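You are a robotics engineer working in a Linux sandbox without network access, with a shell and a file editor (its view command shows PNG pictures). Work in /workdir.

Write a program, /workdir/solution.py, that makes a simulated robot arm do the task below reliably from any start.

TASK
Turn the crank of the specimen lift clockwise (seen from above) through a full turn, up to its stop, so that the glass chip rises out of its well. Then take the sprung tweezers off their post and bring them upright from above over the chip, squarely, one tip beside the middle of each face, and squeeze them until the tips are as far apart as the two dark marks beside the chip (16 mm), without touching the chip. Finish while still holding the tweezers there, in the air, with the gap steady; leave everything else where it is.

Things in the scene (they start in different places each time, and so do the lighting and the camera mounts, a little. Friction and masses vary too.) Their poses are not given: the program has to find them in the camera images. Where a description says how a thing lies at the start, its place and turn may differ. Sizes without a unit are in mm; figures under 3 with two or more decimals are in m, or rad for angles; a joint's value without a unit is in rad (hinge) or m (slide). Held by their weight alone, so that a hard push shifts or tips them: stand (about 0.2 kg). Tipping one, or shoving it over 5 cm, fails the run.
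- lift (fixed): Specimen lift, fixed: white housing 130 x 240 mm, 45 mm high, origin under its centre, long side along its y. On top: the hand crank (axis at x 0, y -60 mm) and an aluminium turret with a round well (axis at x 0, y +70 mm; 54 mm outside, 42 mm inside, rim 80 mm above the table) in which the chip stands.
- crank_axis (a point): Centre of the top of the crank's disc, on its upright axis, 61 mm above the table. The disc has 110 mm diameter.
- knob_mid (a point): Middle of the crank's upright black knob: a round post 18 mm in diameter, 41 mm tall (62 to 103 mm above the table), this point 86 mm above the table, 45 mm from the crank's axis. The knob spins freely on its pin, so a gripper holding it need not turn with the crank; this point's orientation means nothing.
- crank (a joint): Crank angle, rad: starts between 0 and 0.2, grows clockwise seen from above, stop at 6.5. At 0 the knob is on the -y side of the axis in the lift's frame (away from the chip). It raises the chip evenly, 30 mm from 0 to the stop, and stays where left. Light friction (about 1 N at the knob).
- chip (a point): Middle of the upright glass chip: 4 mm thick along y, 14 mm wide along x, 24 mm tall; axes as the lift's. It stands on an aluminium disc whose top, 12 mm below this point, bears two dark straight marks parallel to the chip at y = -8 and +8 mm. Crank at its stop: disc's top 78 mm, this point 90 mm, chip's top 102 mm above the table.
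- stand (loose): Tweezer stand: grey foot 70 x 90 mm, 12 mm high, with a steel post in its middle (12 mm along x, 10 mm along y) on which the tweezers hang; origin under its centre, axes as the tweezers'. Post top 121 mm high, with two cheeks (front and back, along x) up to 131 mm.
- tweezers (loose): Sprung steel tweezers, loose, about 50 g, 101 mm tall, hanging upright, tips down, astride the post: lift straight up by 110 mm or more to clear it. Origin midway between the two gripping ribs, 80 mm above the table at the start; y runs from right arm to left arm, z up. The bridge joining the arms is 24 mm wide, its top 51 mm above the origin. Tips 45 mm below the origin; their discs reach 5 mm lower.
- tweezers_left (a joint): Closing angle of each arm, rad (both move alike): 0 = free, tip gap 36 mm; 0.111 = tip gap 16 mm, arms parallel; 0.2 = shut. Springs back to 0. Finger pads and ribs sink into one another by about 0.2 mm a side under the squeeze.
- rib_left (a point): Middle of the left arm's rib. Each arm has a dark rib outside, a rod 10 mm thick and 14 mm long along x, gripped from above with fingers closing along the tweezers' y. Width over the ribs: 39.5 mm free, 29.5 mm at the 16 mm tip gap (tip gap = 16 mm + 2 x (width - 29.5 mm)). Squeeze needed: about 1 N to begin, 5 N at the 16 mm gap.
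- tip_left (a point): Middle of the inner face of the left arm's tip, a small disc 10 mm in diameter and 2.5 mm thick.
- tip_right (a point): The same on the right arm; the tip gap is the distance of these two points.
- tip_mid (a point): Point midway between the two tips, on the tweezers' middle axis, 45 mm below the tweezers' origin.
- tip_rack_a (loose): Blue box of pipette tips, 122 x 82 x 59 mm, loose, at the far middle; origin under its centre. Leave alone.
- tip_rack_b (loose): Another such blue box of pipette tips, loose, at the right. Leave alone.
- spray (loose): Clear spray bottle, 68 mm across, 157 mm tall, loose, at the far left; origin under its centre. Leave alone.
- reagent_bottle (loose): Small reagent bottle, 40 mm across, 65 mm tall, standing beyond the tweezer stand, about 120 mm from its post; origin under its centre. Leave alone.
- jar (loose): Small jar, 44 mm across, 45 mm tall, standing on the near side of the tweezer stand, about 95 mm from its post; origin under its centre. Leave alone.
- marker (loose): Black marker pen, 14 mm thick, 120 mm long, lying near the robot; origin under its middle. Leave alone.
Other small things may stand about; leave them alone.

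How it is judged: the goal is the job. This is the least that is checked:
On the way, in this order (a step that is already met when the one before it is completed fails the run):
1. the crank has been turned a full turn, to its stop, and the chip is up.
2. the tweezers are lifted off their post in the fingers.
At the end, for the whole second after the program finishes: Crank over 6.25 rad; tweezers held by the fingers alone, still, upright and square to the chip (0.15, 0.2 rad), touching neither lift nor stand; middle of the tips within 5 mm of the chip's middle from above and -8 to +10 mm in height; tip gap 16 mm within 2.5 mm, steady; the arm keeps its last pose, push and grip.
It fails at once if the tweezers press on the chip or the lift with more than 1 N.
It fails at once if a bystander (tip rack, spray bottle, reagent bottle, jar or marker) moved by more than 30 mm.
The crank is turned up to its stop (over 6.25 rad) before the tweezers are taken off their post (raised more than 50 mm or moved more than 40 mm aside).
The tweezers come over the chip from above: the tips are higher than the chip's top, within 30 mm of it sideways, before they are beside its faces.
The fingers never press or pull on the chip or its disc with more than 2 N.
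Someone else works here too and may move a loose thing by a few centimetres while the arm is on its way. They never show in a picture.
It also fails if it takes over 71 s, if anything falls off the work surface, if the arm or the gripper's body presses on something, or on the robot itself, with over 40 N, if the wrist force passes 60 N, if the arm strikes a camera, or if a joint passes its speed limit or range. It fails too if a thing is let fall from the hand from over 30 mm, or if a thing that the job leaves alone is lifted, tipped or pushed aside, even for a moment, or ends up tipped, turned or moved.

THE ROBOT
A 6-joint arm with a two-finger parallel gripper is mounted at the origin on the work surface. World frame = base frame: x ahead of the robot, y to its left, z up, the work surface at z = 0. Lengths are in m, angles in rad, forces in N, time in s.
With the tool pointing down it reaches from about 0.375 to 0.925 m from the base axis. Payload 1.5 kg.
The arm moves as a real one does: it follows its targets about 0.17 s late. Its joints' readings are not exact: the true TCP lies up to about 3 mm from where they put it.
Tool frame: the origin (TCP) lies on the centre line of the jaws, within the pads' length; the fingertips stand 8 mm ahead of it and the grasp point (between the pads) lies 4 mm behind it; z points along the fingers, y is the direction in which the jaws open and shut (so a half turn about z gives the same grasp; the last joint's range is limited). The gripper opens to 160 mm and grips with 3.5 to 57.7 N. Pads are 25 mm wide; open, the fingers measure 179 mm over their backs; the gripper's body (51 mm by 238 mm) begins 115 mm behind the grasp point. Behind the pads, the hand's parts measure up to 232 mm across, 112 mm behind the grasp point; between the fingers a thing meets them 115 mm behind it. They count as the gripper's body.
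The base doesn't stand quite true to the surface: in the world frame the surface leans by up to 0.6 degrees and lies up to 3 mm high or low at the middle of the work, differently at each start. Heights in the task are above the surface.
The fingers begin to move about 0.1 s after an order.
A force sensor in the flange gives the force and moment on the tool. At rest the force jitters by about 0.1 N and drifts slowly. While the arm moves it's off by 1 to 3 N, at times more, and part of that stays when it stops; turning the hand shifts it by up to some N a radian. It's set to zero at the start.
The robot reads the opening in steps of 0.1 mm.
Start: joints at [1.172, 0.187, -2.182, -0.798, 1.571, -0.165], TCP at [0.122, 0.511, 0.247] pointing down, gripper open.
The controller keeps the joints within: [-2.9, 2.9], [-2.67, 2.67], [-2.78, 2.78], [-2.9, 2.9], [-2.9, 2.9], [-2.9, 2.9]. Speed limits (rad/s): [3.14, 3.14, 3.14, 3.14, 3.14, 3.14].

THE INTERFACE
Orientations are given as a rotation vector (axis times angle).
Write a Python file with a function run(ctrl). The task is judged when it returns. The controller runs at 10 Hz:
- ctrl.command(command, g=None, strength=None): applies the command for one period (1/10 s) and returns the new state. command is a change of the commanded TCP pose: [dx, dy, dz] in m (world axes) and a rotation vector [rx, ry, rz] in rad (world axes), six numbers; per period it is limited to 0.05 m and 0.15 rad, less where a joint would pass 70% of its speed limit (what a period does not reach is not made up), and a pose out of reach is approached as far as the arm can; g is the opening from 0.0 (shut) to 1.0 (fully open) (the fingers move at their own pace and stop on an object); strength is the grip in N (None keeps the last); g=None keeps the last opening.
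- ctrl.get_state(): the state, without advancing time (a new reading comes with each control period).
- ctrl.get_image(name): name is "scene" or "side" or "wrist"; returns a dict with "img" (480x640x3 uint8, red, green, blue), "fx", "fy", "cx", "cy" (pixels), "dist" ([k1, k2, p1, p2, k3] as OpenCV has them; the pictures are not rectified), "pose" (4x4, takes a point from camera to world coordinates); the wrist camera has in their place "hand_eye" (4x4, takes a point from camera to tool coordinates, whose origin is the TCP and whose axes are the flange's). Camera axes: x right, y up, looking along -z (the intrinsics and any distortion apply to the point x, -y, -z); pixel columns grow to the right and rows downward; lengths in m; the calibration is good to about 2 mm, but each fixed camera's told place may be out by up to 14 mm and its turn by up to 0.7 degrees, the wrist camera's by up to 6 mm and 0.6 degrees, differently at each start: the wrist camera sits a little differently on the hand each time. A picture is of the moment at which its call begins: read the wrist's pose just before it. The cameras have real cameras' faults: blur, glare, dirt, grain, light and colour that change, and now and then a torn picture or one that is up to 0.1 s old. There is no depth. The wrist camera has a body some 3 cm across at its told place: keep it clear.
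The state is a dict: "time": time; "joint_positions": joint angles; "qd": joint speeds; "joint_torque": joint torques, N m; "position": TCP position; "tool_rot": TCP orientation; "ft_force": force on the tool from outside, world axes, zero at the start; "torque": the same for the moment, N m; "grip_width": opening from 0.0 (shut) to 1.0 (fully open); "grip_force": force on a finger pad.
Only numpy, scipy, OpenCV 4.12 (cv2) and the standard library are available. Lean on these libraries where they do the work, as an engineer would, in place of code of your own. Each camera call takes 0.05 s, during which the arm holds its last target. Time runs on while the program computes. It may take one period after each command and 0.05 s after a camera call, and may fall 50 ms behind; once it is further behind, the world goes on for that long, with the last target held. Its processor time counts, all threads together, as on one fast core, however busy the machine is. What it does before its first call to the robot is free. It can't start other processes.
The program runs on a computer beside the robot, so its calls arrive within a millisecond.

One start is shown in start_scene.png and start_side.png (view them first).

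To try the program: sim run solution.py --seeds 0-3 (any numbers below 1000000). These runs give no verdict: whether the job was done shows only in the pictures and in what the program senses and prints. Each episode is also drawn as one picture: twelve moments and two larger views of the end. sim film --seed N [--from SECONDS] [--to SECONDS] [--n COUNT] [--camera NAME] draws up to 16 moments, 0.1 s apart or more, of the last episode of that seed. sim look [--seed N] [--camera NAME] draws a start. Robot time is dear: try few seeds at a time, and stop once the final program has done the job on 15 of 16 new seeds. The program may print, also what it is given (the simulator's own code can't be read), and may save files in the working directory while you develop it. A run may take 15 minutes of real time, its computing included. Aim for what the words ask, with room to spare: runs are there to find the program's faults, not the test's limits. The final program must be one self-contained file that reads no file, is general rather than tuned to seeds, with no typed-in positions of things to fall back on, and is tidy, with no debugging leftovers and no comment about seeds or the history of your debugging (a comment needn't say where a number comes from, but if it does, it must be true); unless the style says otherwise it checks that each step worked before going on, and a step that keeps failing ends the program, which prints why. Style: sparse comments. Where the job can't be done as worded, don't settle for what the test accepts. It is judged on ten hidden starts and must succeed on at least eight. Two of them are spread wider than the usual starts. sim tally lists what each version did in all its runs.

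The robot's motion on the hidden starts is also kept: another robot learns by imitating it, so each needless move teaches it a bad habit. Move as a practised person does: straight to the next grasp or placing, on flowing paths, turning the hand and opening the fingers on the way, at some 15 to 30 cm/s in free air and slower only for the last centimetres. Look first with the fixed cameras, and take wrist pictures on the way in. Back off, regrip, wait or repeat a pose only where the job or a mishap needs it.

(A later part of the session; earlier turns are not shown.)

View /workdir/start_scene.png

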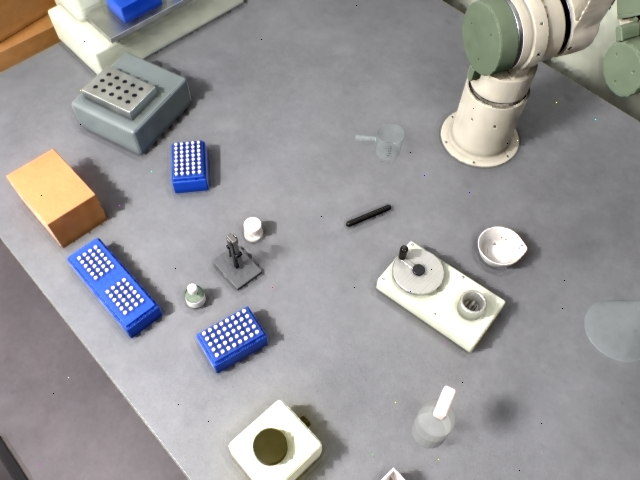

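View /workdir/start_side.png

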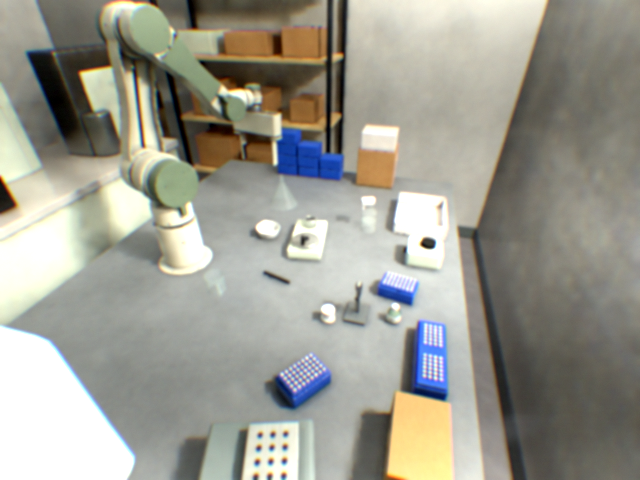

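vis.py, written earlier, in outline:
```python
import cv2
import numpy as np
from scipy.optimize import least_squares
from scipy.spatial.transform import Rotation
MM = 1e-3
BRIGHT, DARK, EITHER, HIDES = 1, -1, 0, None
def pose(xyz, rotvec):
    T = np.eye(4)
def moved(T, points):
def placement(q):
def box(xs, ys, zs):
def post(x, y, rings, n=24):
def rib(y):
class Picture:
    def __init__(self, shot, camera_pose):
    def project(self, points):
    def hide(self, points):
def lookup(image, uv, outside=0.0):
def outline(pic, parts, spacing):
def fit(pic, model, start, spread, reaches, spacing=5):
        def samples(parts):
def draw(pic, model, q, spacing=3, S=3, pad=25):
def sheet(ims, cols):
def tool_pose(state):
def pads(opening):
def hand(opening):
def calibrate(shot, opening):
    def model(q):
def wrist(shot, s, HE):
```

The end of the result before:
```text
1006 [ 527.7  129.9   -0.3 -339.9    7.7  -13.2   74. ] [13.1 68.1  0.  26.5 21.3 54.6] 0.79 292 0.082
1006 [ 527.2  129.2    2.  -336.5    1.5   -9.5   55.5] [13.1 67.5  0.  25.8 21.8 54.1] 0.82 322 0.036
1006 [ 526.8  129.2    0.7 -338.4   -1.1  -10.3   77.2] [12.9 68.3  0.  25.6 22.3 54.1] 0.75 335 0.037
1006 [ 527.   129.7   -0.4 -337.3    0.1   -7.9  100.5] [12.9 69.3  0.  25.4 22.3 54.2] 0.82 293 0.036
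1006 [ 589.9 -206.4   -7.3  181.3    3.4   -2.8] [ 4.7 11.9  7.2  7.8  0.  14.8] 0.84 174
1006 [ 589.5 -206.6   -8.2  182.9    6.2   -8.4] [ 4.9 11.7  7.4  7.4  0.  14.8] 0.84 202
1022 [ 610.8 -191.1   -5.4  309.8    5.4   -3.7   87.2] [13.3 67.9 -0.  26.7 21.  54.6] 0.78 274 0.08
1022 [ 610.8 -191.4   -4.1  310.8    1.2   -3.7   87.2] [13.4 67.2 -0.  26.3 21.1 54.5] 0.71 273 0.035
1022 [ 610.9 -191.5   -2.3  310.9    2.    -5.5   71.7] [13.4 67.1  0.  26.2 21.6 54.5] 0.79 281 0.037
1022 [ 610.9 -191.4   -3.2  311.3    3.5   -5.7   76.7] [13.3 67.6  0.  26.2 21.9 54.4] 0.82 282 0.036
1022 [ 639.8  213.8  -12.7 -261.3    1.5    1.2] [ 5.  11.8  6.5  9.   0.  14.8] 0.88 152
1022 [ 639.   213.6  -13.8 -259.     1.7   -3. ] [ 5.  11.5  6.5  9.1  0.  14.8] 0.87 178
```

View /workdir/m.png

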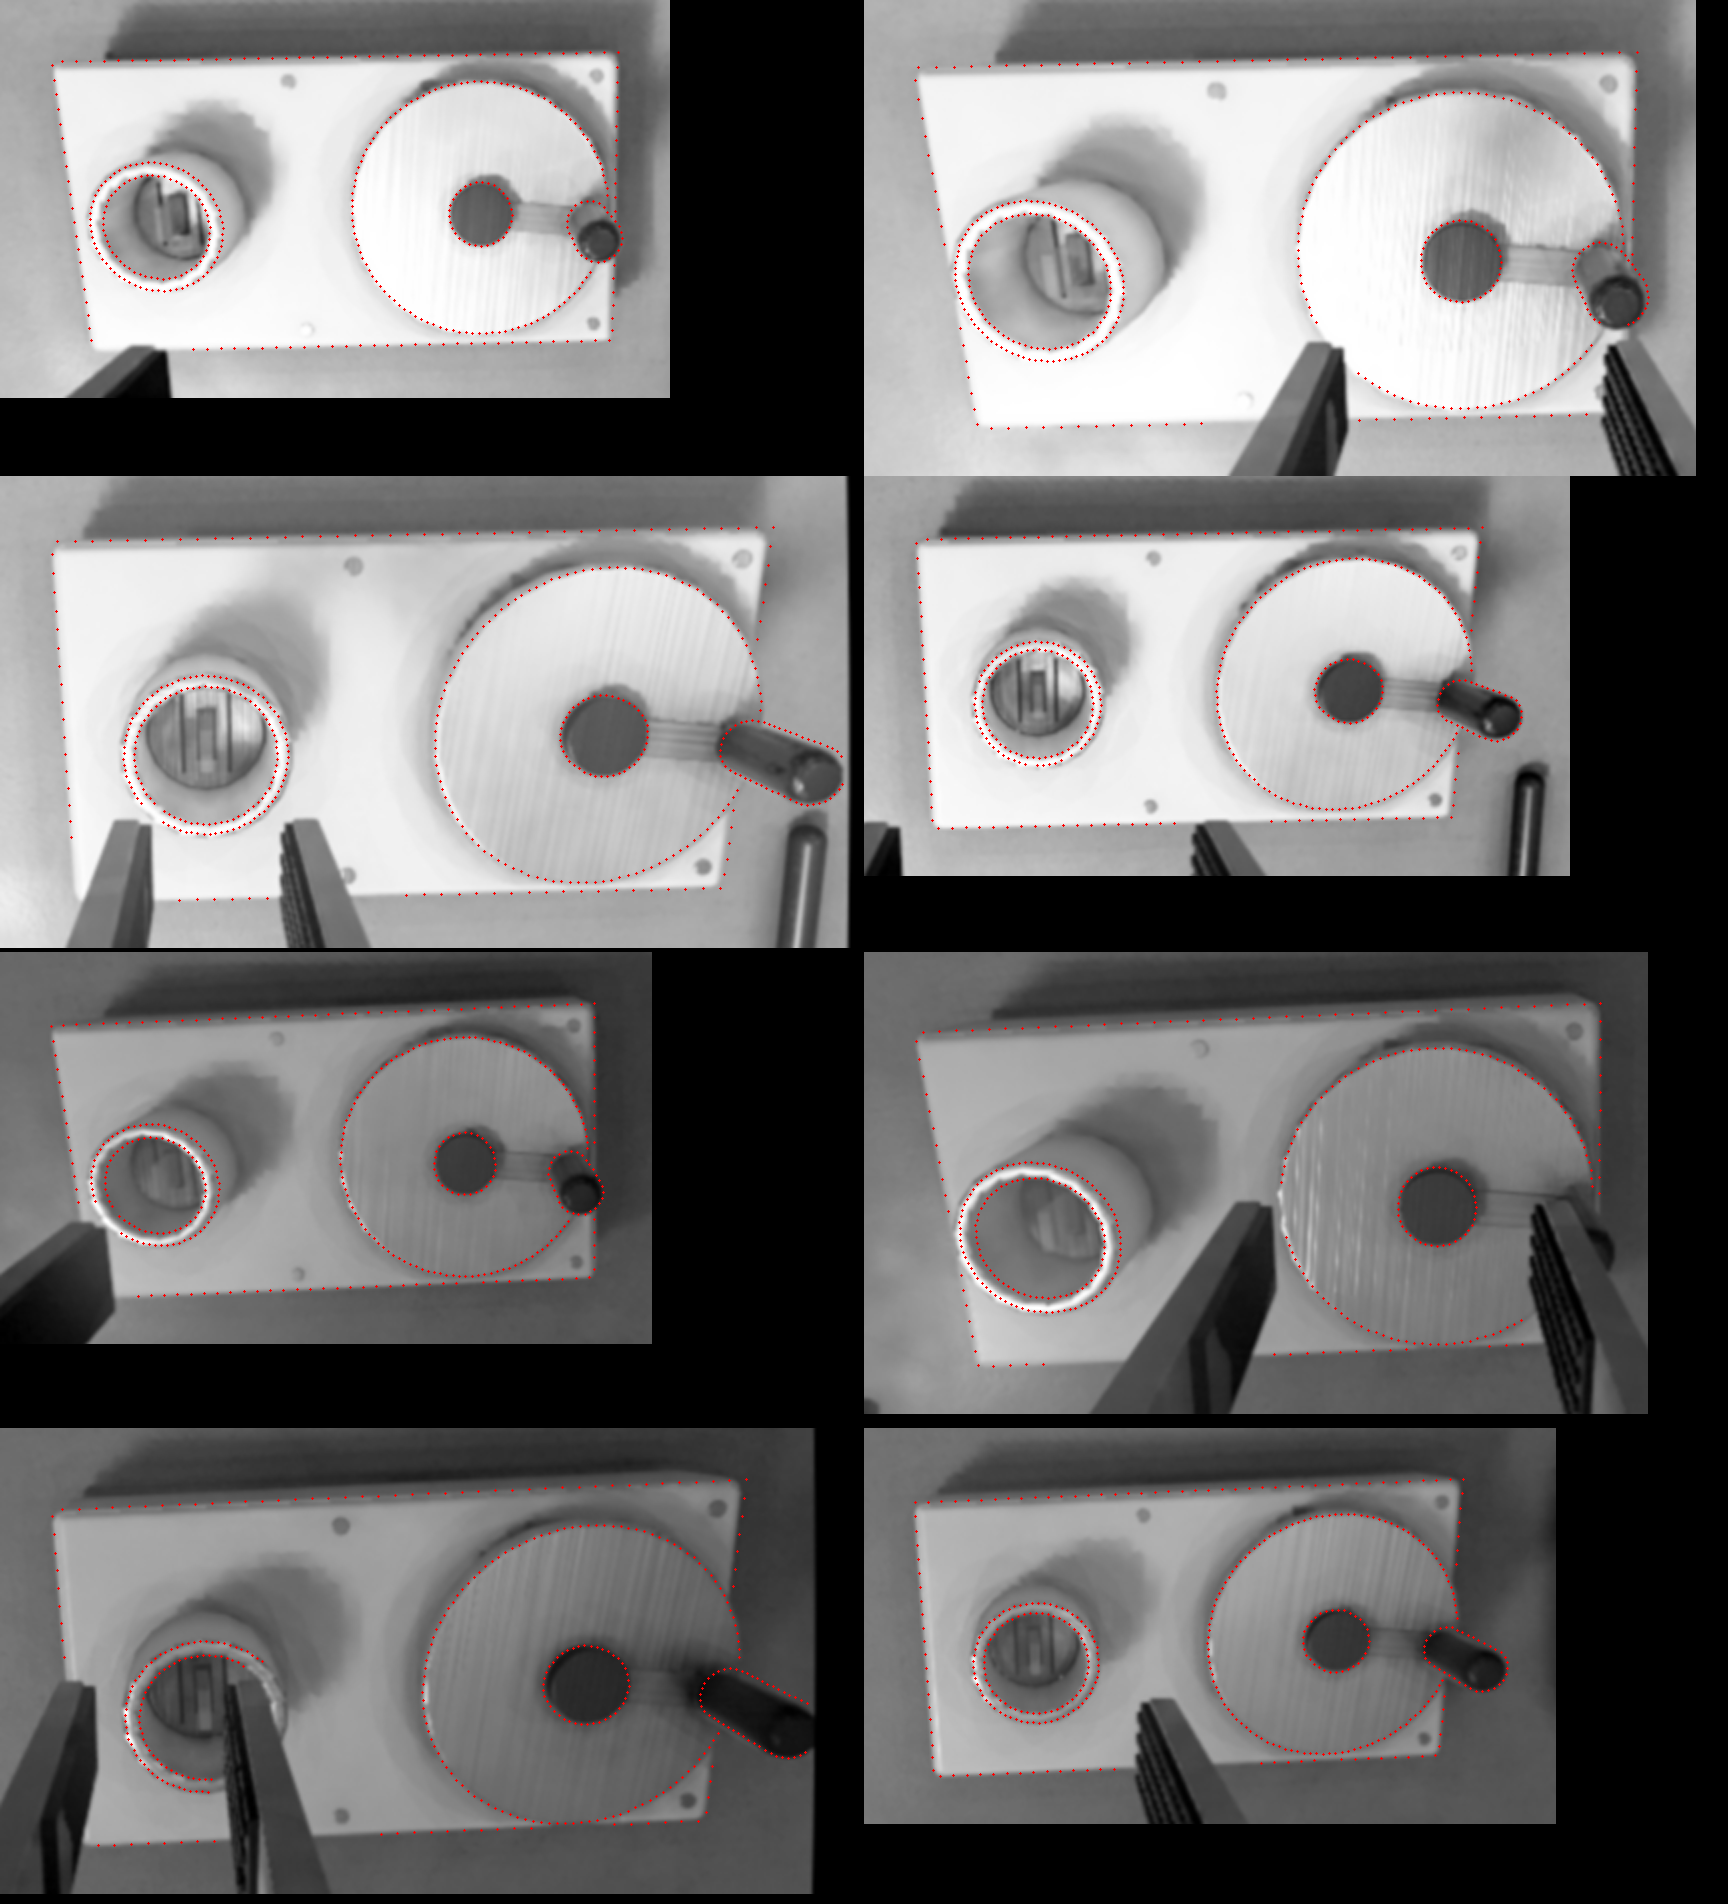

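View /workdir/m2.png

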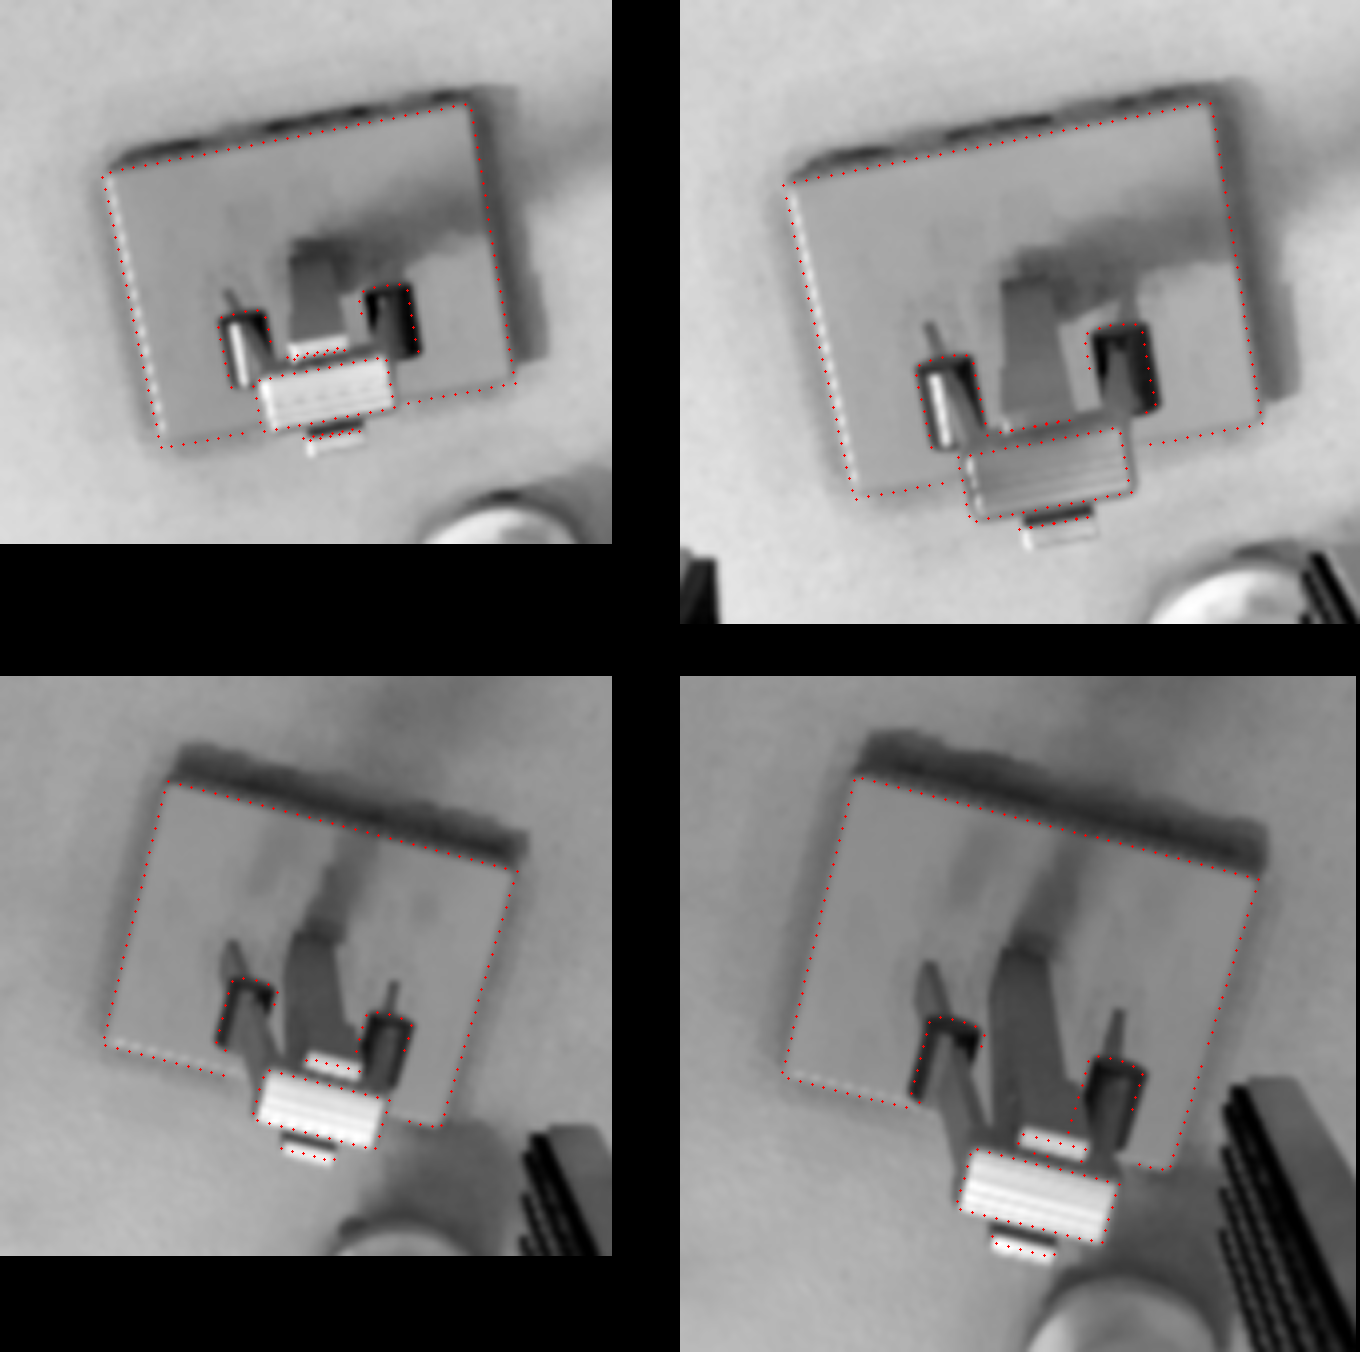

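```bash
cd /workdir; cat >> vis.py <<'E'


def pairs(inner, outer, weight):
    """Probes that score where the picture is brighter at `inner` than at `outer`."""
    inner, outer = np.broadcast_arrays(inner, outer)
    return np.c_[inner, outer, np.full(len(inner), weight / len(inner))]


def frame_points(xs, ys, z, grow):
    """Points along a rectangle, set out from it by `grow`."""
    along = np.linspace(0.1, 0.9, 6)
    return np.vstack([box(xs[0] + along * (xs[1] - xs[0]), [ys[0] - grow, ys[1] + grow], [z]),
                      box([xs[0] - grow, xs[1] + grow], ys[0] + along * (ys[1] - ys[0]), [z])])


def score(pic, probes, xy, yaw, z):
    turn = pose([0, 0, z], [0, 0, yaw])
    points = moved(turn, probes[:, :6].reshape(-1, 3))
    h = np.float32(xy @ pic.P[:, :2].T).T[:, :, None] + np.float32(points @ pic.P[:, :3].T + pic.P[:, 3]).T[:, None]
    u, v = h[0] / h[2], h[1] / h[2]
    value = cv2.remap(np.where(pic.hidden, np.float32(np.nan), pic.log), u, v, cv2.INTER_LINEAR, borderValue=np.nan)
    d = value[:, ::2] - value[:, 1::2]
    return np.nan_to_num(d / (abs(d) + 0.2)) @ probes[:, 6]


def grid(centre, half, step):
    xs, ys = (c + np.arange(-h, h + step / 2, step) for c, h in zip(centre, np.broadcast_to(half, 2)))
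    return np.stack(np.meshgrid(xs, ys), -1).reshape(-1, 2)


def peaks(xy, scores, count):
    found = []
    scores = scores.copy()
    for _ in range(count):
        found.append(xy[scores.argmax()])
        scores[np.linalg.norm(xy - found[-1], axis=1) < 0.025] = -np.inf
    return found


def search(pic, rough, full, xy, yaws, z, count):
    near = np.vstack([grid(p, 0.009, 0.003) for p in peaks(xy, score(pic, rough, xy, 0, z), count)])
    table = np.array([score(pic, full, near, yaw, z) for yaw in yaws])
    i, j = np.unravel_index(table.argmax(), table.shape)
    far = np.linalg.norm(near - near[j], axis=1) > .04
    search.second = table[:, far].max() if far.any() else 0
    search.rank = j // 49
    return np.array([*near[j], z, yaws[i], 0, 0]), table[i, j]

HUB = pairs(post(0, 0, [(24, 61), (36, 61)], 8), post(0, 0, [(6, 67), (3, 67)], 8), 1)
LIFT_ROUGH = np.vstack([HUB, pairs(post(0, 0, [(40, 61)], 12), post(0, 0, [(110, 45)], 12), 0.5)])
LIFT_FULL = np.vstack([HUB * [1, 1, 1, 1, 1, 1, .5], pairs(frame_points([-65, 65], [-60, 180], 45, -6), frame_points([-65, 65], [-60, 180], 45, 6), 1)])
HEIGHTS = (30, 50, 70, 85, 100)
POST = pairs(post(0, 0, [(24, z) for z in HEIGHTS], 6), post(0, 0, [(2, z) for z in HEIGHTS], 6), 1)
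STAND_FULL = np.vstack([POST * [1, 1, 1, 1, 1, 1, .7],
    pairs(box([-4, 0, 4], [-27, 27], [80]), box([-4, 0, 4], [-16, 16], [80]), .5),
    pairs(frame_points([-35, 35], [-45, 45], 8, 16), frame_points([-35, 35], [-45, 45], 8, 0), .6),
    pairs(frame_points([-35, 35], [-45, 45], 8, 16), frame_points([-35, 35], [-45, 45], 12, -6), .4),
    ])
E
cat > t3.py <<'E'
from vis import *
import pickle,time
sc,log,L=pickle.load(open('d/p1006.pkl','rb'))
T=np.array(sc['pose']);T[:3,3]=[1.014,.49,1.185]
ims=[];XY=grid([.6,0],[.36,.56],.006)
for i in range(46):
    sc['img']=cv2.imread('looks/s%d.png'%i)[...,::-1]
    t0=time.time();p=Picture(sc,T)
    q,s=search(p,LIFT_ROUGH,LIFT_FULL,XY,np.arange(-np.pi,np.pi,.08),0,6); a=(s,search.second,search.rank)
    p.hide(moved(placement(q),box([-65,65],[-60,180],[0,60])))
    r,s=search(p,POST,STAND_FULL,XY,np.arange(-np.pi/2,np.pi/2,.13),0,12); b=(s,search.second,search.rank)
    print(i,q[[0,1,3]].round(2),np.round(a,2),r[[0,1,3]].round(2),np.round(b,2),round(time.time()-t0,2))
    im=sc['img'][...,::-1].copy()
    for Q,B in((q,box([-65,65],[-60,180],[45])),(r,box([-35,35],[-45,45],[12]))):
        cv2.polylines(im,[cv2.convexHull(np.int32(p.project(moved(placement(Q),B))))],True,(0,0,255))
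    u,v=np.int32(p.project(r[:3]+[0,0,.05])); im=cv2.copyMakeBorder(im,50,50,50,50,0)
    ims.append(cv2.resize(im[v:v+100,u:u+100],None,fx=2,fy=2))
cv2.imwrite('m.png',sheet(ims,8))
E
python3 t3.py
```

View /workdir/m.png

```text
0 [ 0.51  0.09 -0.34] [1.11 1.01 0.  ] [ 0.59 -0.19  0.25] [1.53 1.26 9.  ] 0.35
1 [ 0.65 -0.24  0.38] [1.09 1.02 0.  ] [ 0.65  0.22 -0.14] [1.4  1.19 0.  ] 0.5
2 [ 0.51  0.17 -0.26] [1.19 0.97 0.  ] [ 0.64 -0.11  0.12] [1.51 1.14 7.  ] 0.24
3 [ 0.59 -0.23  0.06] [1.13 0.88 1.  ] [0.59 0.21 0.12] [1.46 1.01 1.  ] 0.23
4 [ 0.51  0.1  -0.26] [1.02 0.95 0.  ] [ 0.52 -0.15  0.12] [1.51 1.32 4.  ] 0.37
5 [ 0.42 -0.27 -0.18] [1.12 1.   0.  ] [ 0.62  0.19 -0.14] [1.61 1.25 0.  ] 0.21
6 [ 0.64  0.18 -0.1 ] [1.15 1.07 0.  ] [ 0.56 -0.08 -0.01] [1.41 1.31 1.  ] 0.22
7 [ 0.6  -0.16 -0.18] [1.14 1.03 0.  ] [0.49 0.31 0.51] [1.24 1.18 8.  ] 0.23
8 [0.54 0.17 0.3 ] [0.92 0.88 1.  ] [ 0.66 -0.03 -0.01] [1.31 1.29 1.  ] 0.23
9 [ 0.53 -0.27  0.22] [1.12 0.94 0.  ] [ 0.96 -0.26 -0.66] [1.25 1.21 4.  ] 0.24
10 [ 0.47  0.1  -0.26] [1.12 1.05 0.  ] [ 0.94 -0.31  0.64] [1.23 1.2  0.  ] 0.22
11 [ 0.52  0.21 -0.26] [1.1  1.05 0.  ] [ 0.83 -0.02  0.12] [1.38 1.37 1.  ] 0.26
12 [ 0.61 -0.16 -0.26] [1.07 1.03 0.  ] [ 0.95 -0.16  0.25] [1.03 1.   2.  ] 0.22
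13 [ 0.53 -0.28 -0.1 ] [1.13 0.86 0.  ] [ 0.62  0.19 -0.01] [1.5  1.16 0.  ] 0.25
14 [ 0.61 -0.07 -2.9 ] [0.97 0.78 0.  ] [ 0.49  0.11 -0.14] [1.49 1.18 0.  ] 0.22
15 [ 0.45  0.17 -0.34] [1.14 1.08 1.  ] [ 0.54 -0.22  0.25] [1.47 1.15 6.  ] 0.22
16 [ 0.6 -0.1  3.1] [0.75 0.66 3.  ] [ 0.58  0.17 -0.01] [1.37 1.05 3.  ] 0.22
17 [ 0.62  0.11 -0.02] [0.92 0.69 0.  ] [ 0.45 -0.09 -0.01] [1.56 1.27 1.  ] 0.22
18 [ 0.56 -0.17 -0.26] [1.06 1.03 5.  ] [ 0.87  0.06 -0.01] [1.38 1.2  0.  ] 0.21
19 [ 0.54 -0.21 -0.26] [1.05 1.01 0.  ] [0.46 0.28 0.12] [1.4  1.22 3.  ] 0.22
20 [ 0.43 -0.16 -3.06] [0.96 0.91 0.  ] [ 0.85 -0.03  0.77] [1.37 1.32 8.  ] 0.23
21 [ 0.52  0.19 -0.26] [1.03 0.81 3.  ] [ 0.51 -0.27 -0.79] [ 1.18  1.03 10.  ] 0.24
22 [ 0.66 -0.19  0.14] [1.17 1.02 0.  ] [0.58 0.07 0.12] [ 1.32  0.99 10.  ] 0.31
23 [ 0.64  0.21 -0.26] [1.17 1.11 0.  ] [ 0.57 -0.08 -0.53] [1.37 1.12 5.  ] 0.31
24 [ 0.47 -0.14 -0.02] [1.13 0.97 1.  ] [ 0.63  0.12 -0.92] [1.12 1.1  9.  ] 0.22
25 [ 0.61  0.13 -0.1 ] [1.1  1.04 1.  ] [ 0.61 -0.28  0.25] [1.39 1.29 4.  ] 0.22
26 [0.46 0.2  0.22] [1.08 0.94 0.  ] [0.89 0.11 0.64] [1.43 1.36 0.  ] 0.22
27 [ 0.63 -0.22 -0.18] [0.8  0.53 0.  ] [ 0.9  -0.14 -1.05] [1.02 0.99 7.  ] 0.22
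28 [ 0.62  0.15 -0.34] [1.18 1.08 0.  ] [0.75 0.02 1.42] [1.24 1.17 8.  ] 0.24
29 [ 0.61  0.16 -0.18] [0.82 0.54 0.  ] [ 0.56 -0.23  0.25] [1.33 0.9  9.  ] 0.24
30 [0.59 0.17 0.06] [1.1  1.07 0.  ] [ 0.52 -0.06  0.12] [1.37 1.28 2.  ] 0.23
31 [ 0.58 -0.36  0.06] [1.05 0.98 2.  ] [ 0.62  0.1  -0.4 ] [1.44 1.19 0.  ] 0.37
32 [ 0.46 -0.09 -0.1 ] [1.14 0.93 0.  ] [0.58 0.23 0.38] [1.3  1.22 4.  ] 0.23
33 [ 0.65 -0.2  -0.18] [1.14 0.98 0.  ] [ 0.59  0.26 -0.14] [1.54 1.29 3.  ] 0.21
34 [0.49 0.09 0.06] [1.11 1.08 1.  ] [ 0.83  0.08 -0.66] [ 1.2   1.03 10.  ] 0.24
35 [ 0.47 -0.24  0.38] [0.9  0.84 0.  ] [ 0.82 -0.07 -0.01] [1.23 1.2  2.  ] 0.23
36 [ 0.57  0.22 -0.02] [1.12 1.1  1.  ] [ 0.53 -0.24  0.12] [1.31 1.1  7.  ] 0.22
37 [ 0.63 -0.28  0.14] [1.2  1.03 0.  ] [ 0.47  0.26 -0.27] [1.61 1.2  0.  ] 0.23
38 [0.55 0.05 0.14] [1.01 1.   1.  ] [ 0.61 -0.09  0.12] [1.27 1.07 8.  ] 0.23
39 [ 0.49 -0.16 -0.02] [1.09 1.03 1.  ] [0.66 0.22 0.12] [1.48 1.24 2.  ] 0.23
40 [ 0.47 -0.22 -0.34] [1.03 0.73 1.  ] [ 0.48  0.22 -0.14] [1.53 1.31 9.  ] 0.22
41 [0.7  0.15 0.22] [1.17 1.13 0.  ] [ 0.53 -0.1   0.64] [1.39 1.14 6.  ] 0.27
42 [0.53 0.21 0.14] [1.05 1.04 1.  ] [ 0.47 -0.06  0.51] [1.38 1.13 5.  ] 0.22
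43 [0.62 0.02 0.3 ] [1.16 1.04 0.  ] [0.86 0.04 0.64] [1.21 1.13 1.  ] 0.24
44 [0.68 0.06 0.38] [1.   0.77 1.  ] [ 0.65 -0.17  0.25] [1.31 0.96 3.  ] 0.22
45 [0.55 0.19 0.22] [1.11 1.03 0.  ] [ 0.85 -0.04  0.38] [1.33 1.3  9.  ] 0.22
```

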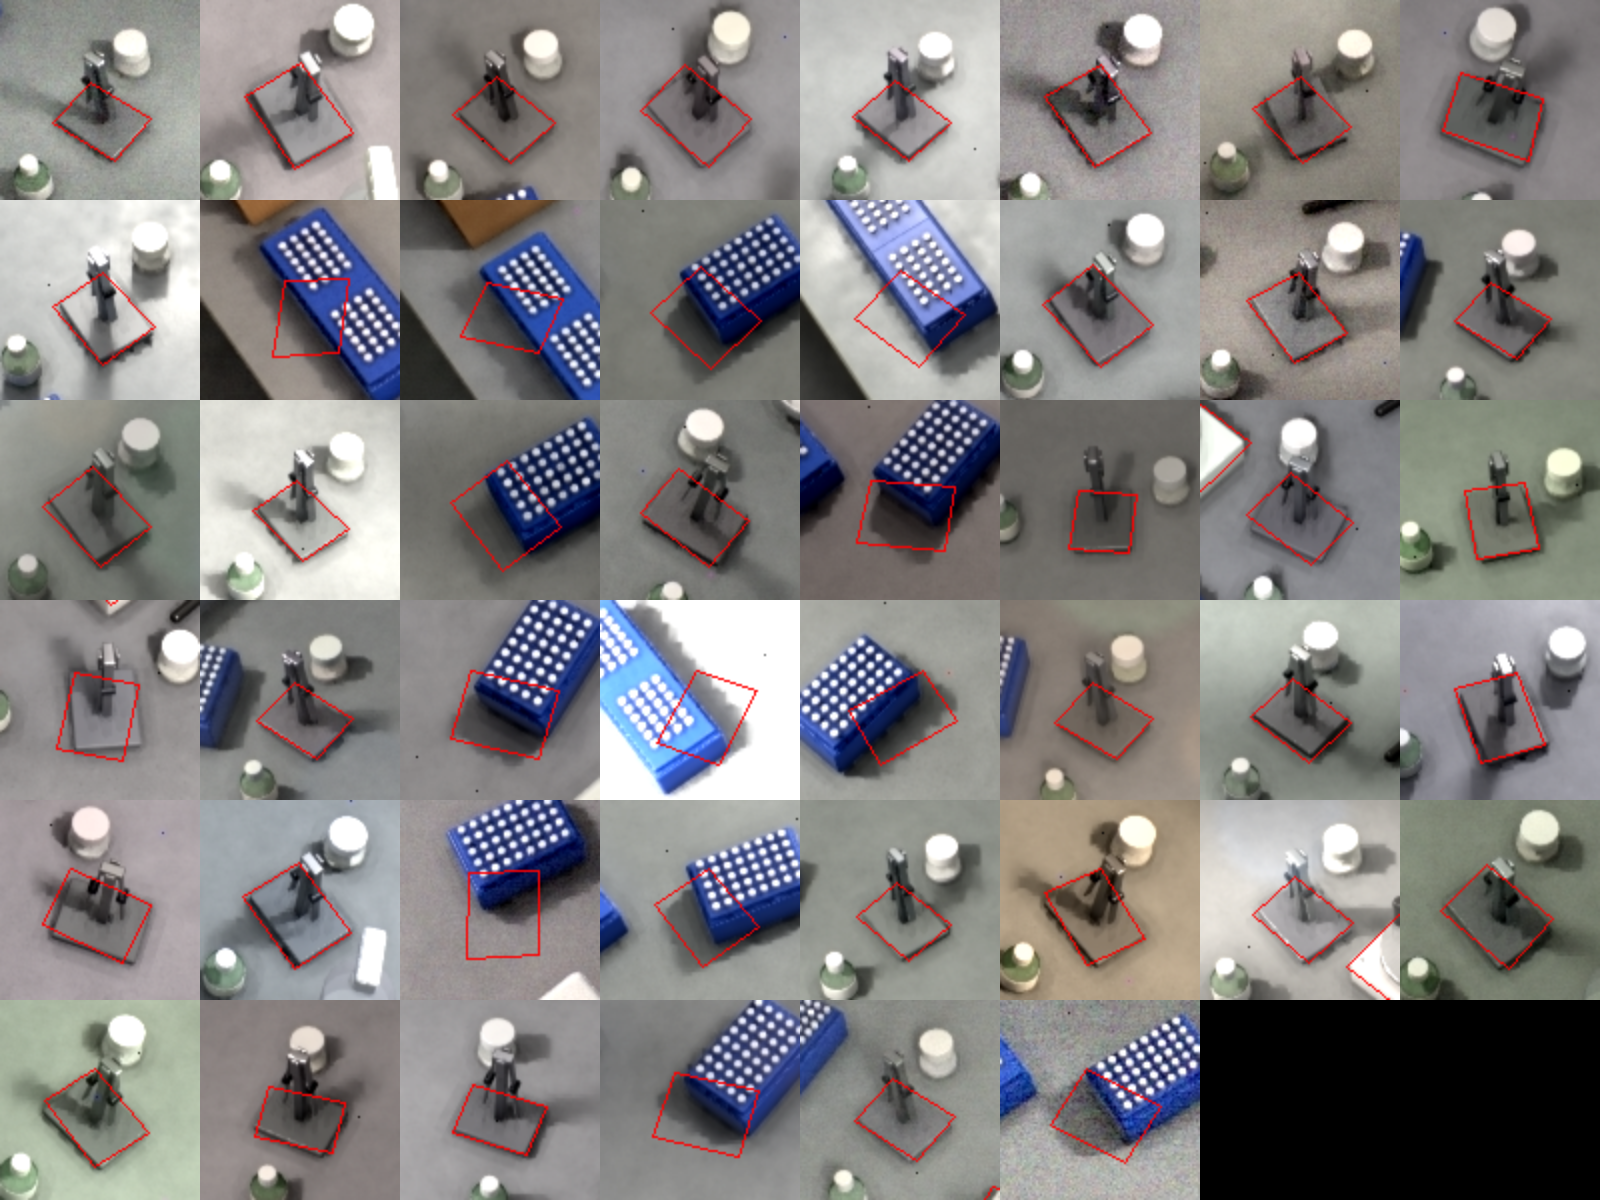

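```bash
cd /workdir; cat >> vis.py <<'E'

def hide_colours(pic, shot):
    img = cv2.blur(shot["img"], (5, 5)).astype(np.float32) + 8
    img /= np.median(img[::8, ::8], axis=(0, 1))
    vivid = np.uint8(abs(np.log(img[..., 2] / img[..., 0])) > 0.5) * 255
    vivid = cv2.undistort(cv2.dilate(vivid, np.ones((7, 7))), pic.K, np.asarray(shot["dist"]))
    pic.hidden |= vivid

def weighted(p, w): return p * [1, 1, 1, 1, 1, 1, w]
KNOB = pairs(post(-4, -45, [(22, z) for z in (72, 82, 92)], 6), post(-4, -45, [(1, z) for z in (72, 82, 92)], 6), 1)
WELL = pairs(post(0, 130, [(42, 45)], 12), post(0, 130, [(12, 78)], 12), 1)
LIFT_ROUGH = HUB
LIFT_FULL = np.vstack([weighted(HUB, .6), weighted(KNOB, .4), weighted(WELL, .4),
    pairs(frame_points([-65, 65], [-60, 180], 45, -5), frame_points([-65, 65], [-60, 180], 45, 6), 1)])
E
sed -i 's/p=Picture(sc,T)/p=Picture(sc,T);hide_colours(p,sc)/; s/np.arange(-np.pi,np.pi,.08),0,6/np.arange(-np.pi,np.pi,.08),0,10/' t3.py; cat >> t3.py <<'E'
cv2.imwrite('m2.png',sheet(ims2,8))
E
sed -i 's/^ims=\[\];/ims=[];ims2=[];/; s/^    ims.append(cv2.resize(im\[v.*/&\n    u,v=np.int32(p.project(moved(placement(q),np.array([0,.06,.05]))))-30; ims2.append(cv2.resize(im[v:v+160,u:u+160],(200,200)))/' t3.py; python3 t3.py
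```

View /workdir/m.png

View /workdir/m2.png

```text
0 [ 0.51  0.09 -0.34] [1.78 1.24 0.  ] [ 0.59 -0.19  0.25] [1.53 1.   1.  ] 0.39
1 [ 0.65 -0.24  0.38] [1.81 1.01 1.  ] [ 0.65  0.22 -0.14] [1.4  1.09 0.  ] 0.29
2 [ 0.51  0.17 -0.26] [1.82 1.06 0.  ] [ 0.64 -0.11  0.12] [1.51 0.94 1.  ] 0.3
3 [ 0.58 -0.12 -3.06] [1.2  0.96 3.  ] [0.59 0.21 0.12] [1.46 1.03 0.  ] 0.29
4 [ 0.53 -0.12 -1.22] [0.95 0.91 6.  ] [ 0.89  0.26 -0.53] [1.11 1.07 4.  ] 0.27
5 [ 0.42 -0.27 -0.18] [1.82 1.06 0.  ] [ 0.62  0.19 -0.14] [1.61 1.11 0.  ] 0.28
6 [ 0.64  0.18 -0.1 ] [1.89 1.25 0.  ] [ 0.56 -0.08 -0.01] [1.41 0.98 0.  ] 0.28
7 [ 0.6  -0.16 -0.18] [1.86 1.53 0.  ] [0.5  0.31 0.25] [ 1.24  1.02 11.  ] 0.28
8 [0.67 0.04 0.3 ] [1.04 0.99 8.  ] [ 0.5   0.35 -0.53] [1.12 1.05 0.  ] 0.28
9 [ 0.53 -0.27  0.22] [1.8  1.06 1.  ] [0.93 0.24 1.29] [1.14 1.13 5.  ] 0.31
10 [ 0.47  0.09 -0.26] [1.82 1.33 0.  ] [ 0.6  -0.14  0.25] [1.57 1.02 1.  ] 0.28
11 [0.65 0.32 2.86] [1.08 1.02 5.  ] [ 0.42 -0.22 -0.66] [1.37 1.16 3.  ] 0.29
12 [ 0.61 -0.17 -0.26] [1.72 1.48 1.  ] [ 0.5   0.15 -0.14] [1.28 1.06 2.  ] 0.28
13 [ 0.53 -0.28 -0.1 ] [1.71 0.89 0.  ] [ 0.62  0.19 -0.01] [1.5 1.  0. ] 0.28
14 [ 0.63 -0.18  0.22] [1.75 1.39 1.  ] [ 0.49  0.11 -0.14] [1.49 1.13 0.  ] 0.29
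15 [ 0.45  0.17 -0.34] [1.88 1.46 1.  ] [ 0.54 -0.22  0.25] [1.47 1.05 2.  ] 0.28
16 [ 0.59  0.18 -1.38] [0.89 0.83 2.  ] [ 0.91  0.27 -0.14] [1.01 0.99 7.  ] 0.28
17 [ 0.62  0.11 -0.02] [1.6  1.06 1.  ] [ 0.45 -0.09 -0.01] [1.56 1.03 0.  ] 0.28
18 [ 0.56 -0.16 -0.26] [1.77 1.38 1.  ] [ 0.47  0.09 -0.14] [1.13 1.08 0.  ] 0.28
19 [ 0.46 -0.04 -1.94] [1.32 0.98 1.  ] [0.46 0.28 0.12] [1.4  1.19 2.  ] 0.29
20 [0.52 0.09 2.38] [1.1  1.09 5.  ] [ 0.63  0.19 -0.14] [1.18 1.16 3.  ] 0.28
21 [ 0.52  0.18 -0.26] [1.74 0.92 0.  ] [ 0.51 -0.27 -0.79] [1.18 0.91 1.  ] 0.28
22 [ 0.66 -0.19  0.14] [1.72 1.33 0.  ] [0.58 0.07 0.12] [1.32 0.99 3.  ] 0.28
23 [ 0.64  0.21 -0.26] [1.88 1.44 1.  ] [ 0.57 -0.08 -0.53] [1.37 1.11 2.  ] 0.29
24 [ 0.47 -0.14 -0.02] [1.81 1.26 0.  ] [ 0.63  0.12 -0.92] [1.12 1.06 1.  ] 0.28
25 [ 0.61  0.13 -0.1 ] [1.83 1.43 0.  ] [ 0.61 -0.28  0.25] [1.39 0.99 1.  ] 0.28
26 [0.46 0.2  0.22] [1.65 1.04 1.  ] [ 0.58 -0.19 -0.66] [1.36 1.16 0.  ] 0.29
27 [ 0.63 -0.22 -0.18] [1.24 0.91 0.  ] [ 0.59  0.36 -0.92] [0.97 0.95 1.  ] 0.29
28 [ 0.62  0.15 -0.34] [1.91 1.48 0.  ] [ 0.58 -0.26  0.64] [1.16 1.1  7.  ] 0.28
29 [ 0.61  0.16 -0.18] [1.25 0.76 4.  ] [ 0.56 -0.23  0.25] [1.33 0.9  3.  ] 0.29
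30 [0.59 0.16 0.06] [1.86 1.36 2.  ] [ 0.51 -0.07  0.12] [1.46 1.1  6.  ] 0.29
31 [ 0.58 -0.36  0.06] [1.74 1.33 2.  ] [ 0.62  0.1  -0.4 ] [1.44 1.19 0.  ] 0.29
32 [ 0.46 -0.1  -0.02] [1.83 1.01 1.  ] [0.58 0.23 0.38] [1.3  1.03 3.  ] 0.29
33 [ 0.65 -0.2  -0.18] [1.75 1.34 1.  ] [ 0.59  0.26 -0.14] [1.54 1.08 0.  ] 0.29
34 [0.49 0.09 0.06] [1.87 1.44 0.  ] [ 0.41 -0.14  0.51] [1.38 0.99 3.  ] 0.3
35 [ 0.47 -0.24  0.38] [1.57 0.92 1.  ] [0.44 0.12 0.38] [1.16 1.02 0.  ] 0.31
36 [ 0.57  0.22 -0.02] [1.87 1.27 0.  ] [ 0.53 -0.24  0.12] [1.31 0.99 3.  ] 0.28
37 [ 0.64 -0.28  0.22] [1.36 1.05 0.  ] [ 0.47  0.26 -0.27] [1.61 1.12 0.  ] 0.28
38 [0.55 0.05 0.14] [1.72 1.27 1.  ] [ 0.61 -0.09  0.12] [1.27 0.95 4.  ] 0.29
39 [ 0.48 -0.17 -0.02] [1.76 1.54 0.  ] [0.66 0.22 0.12] [1.48 1.24 2.  ] 0.29
40 [ 0.47 -0.23 -0.26] [1.66 0.92 0.  ] [ 0.48  0.22 -0.14] [1.53 1.   0.  ] 0.29
41 [0.7  0.15 0.22] [1.9  1.41 1.  ] [ 0.53 -0.1   0.64] [1.39 1.1  2.  ] 0.29
42 [0.53 0.21 0.06] [1.8 1.3 1. ] [ 0.47 -0.06  0.51] [1.38 1.11 2.  ] 0.29
43 [0.62 0.02 0.3 ] [1.86 1.17 0.  ] [ 0.48 -0.16 -0.53] [1.07 1.03 2.  ] 0.29
44 [0.68 0.06 0.38] [1.67 0.99 1.  ] [ 0.65 -0.17  0.25] [1.31 0.8  1.  ] 0.28
45 [0.55 0.18 0.22] [1.78 1.16 0.  ] [ 0.48 -0.22  0.25] [1.3  1.02 0.  ] 0.28
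```

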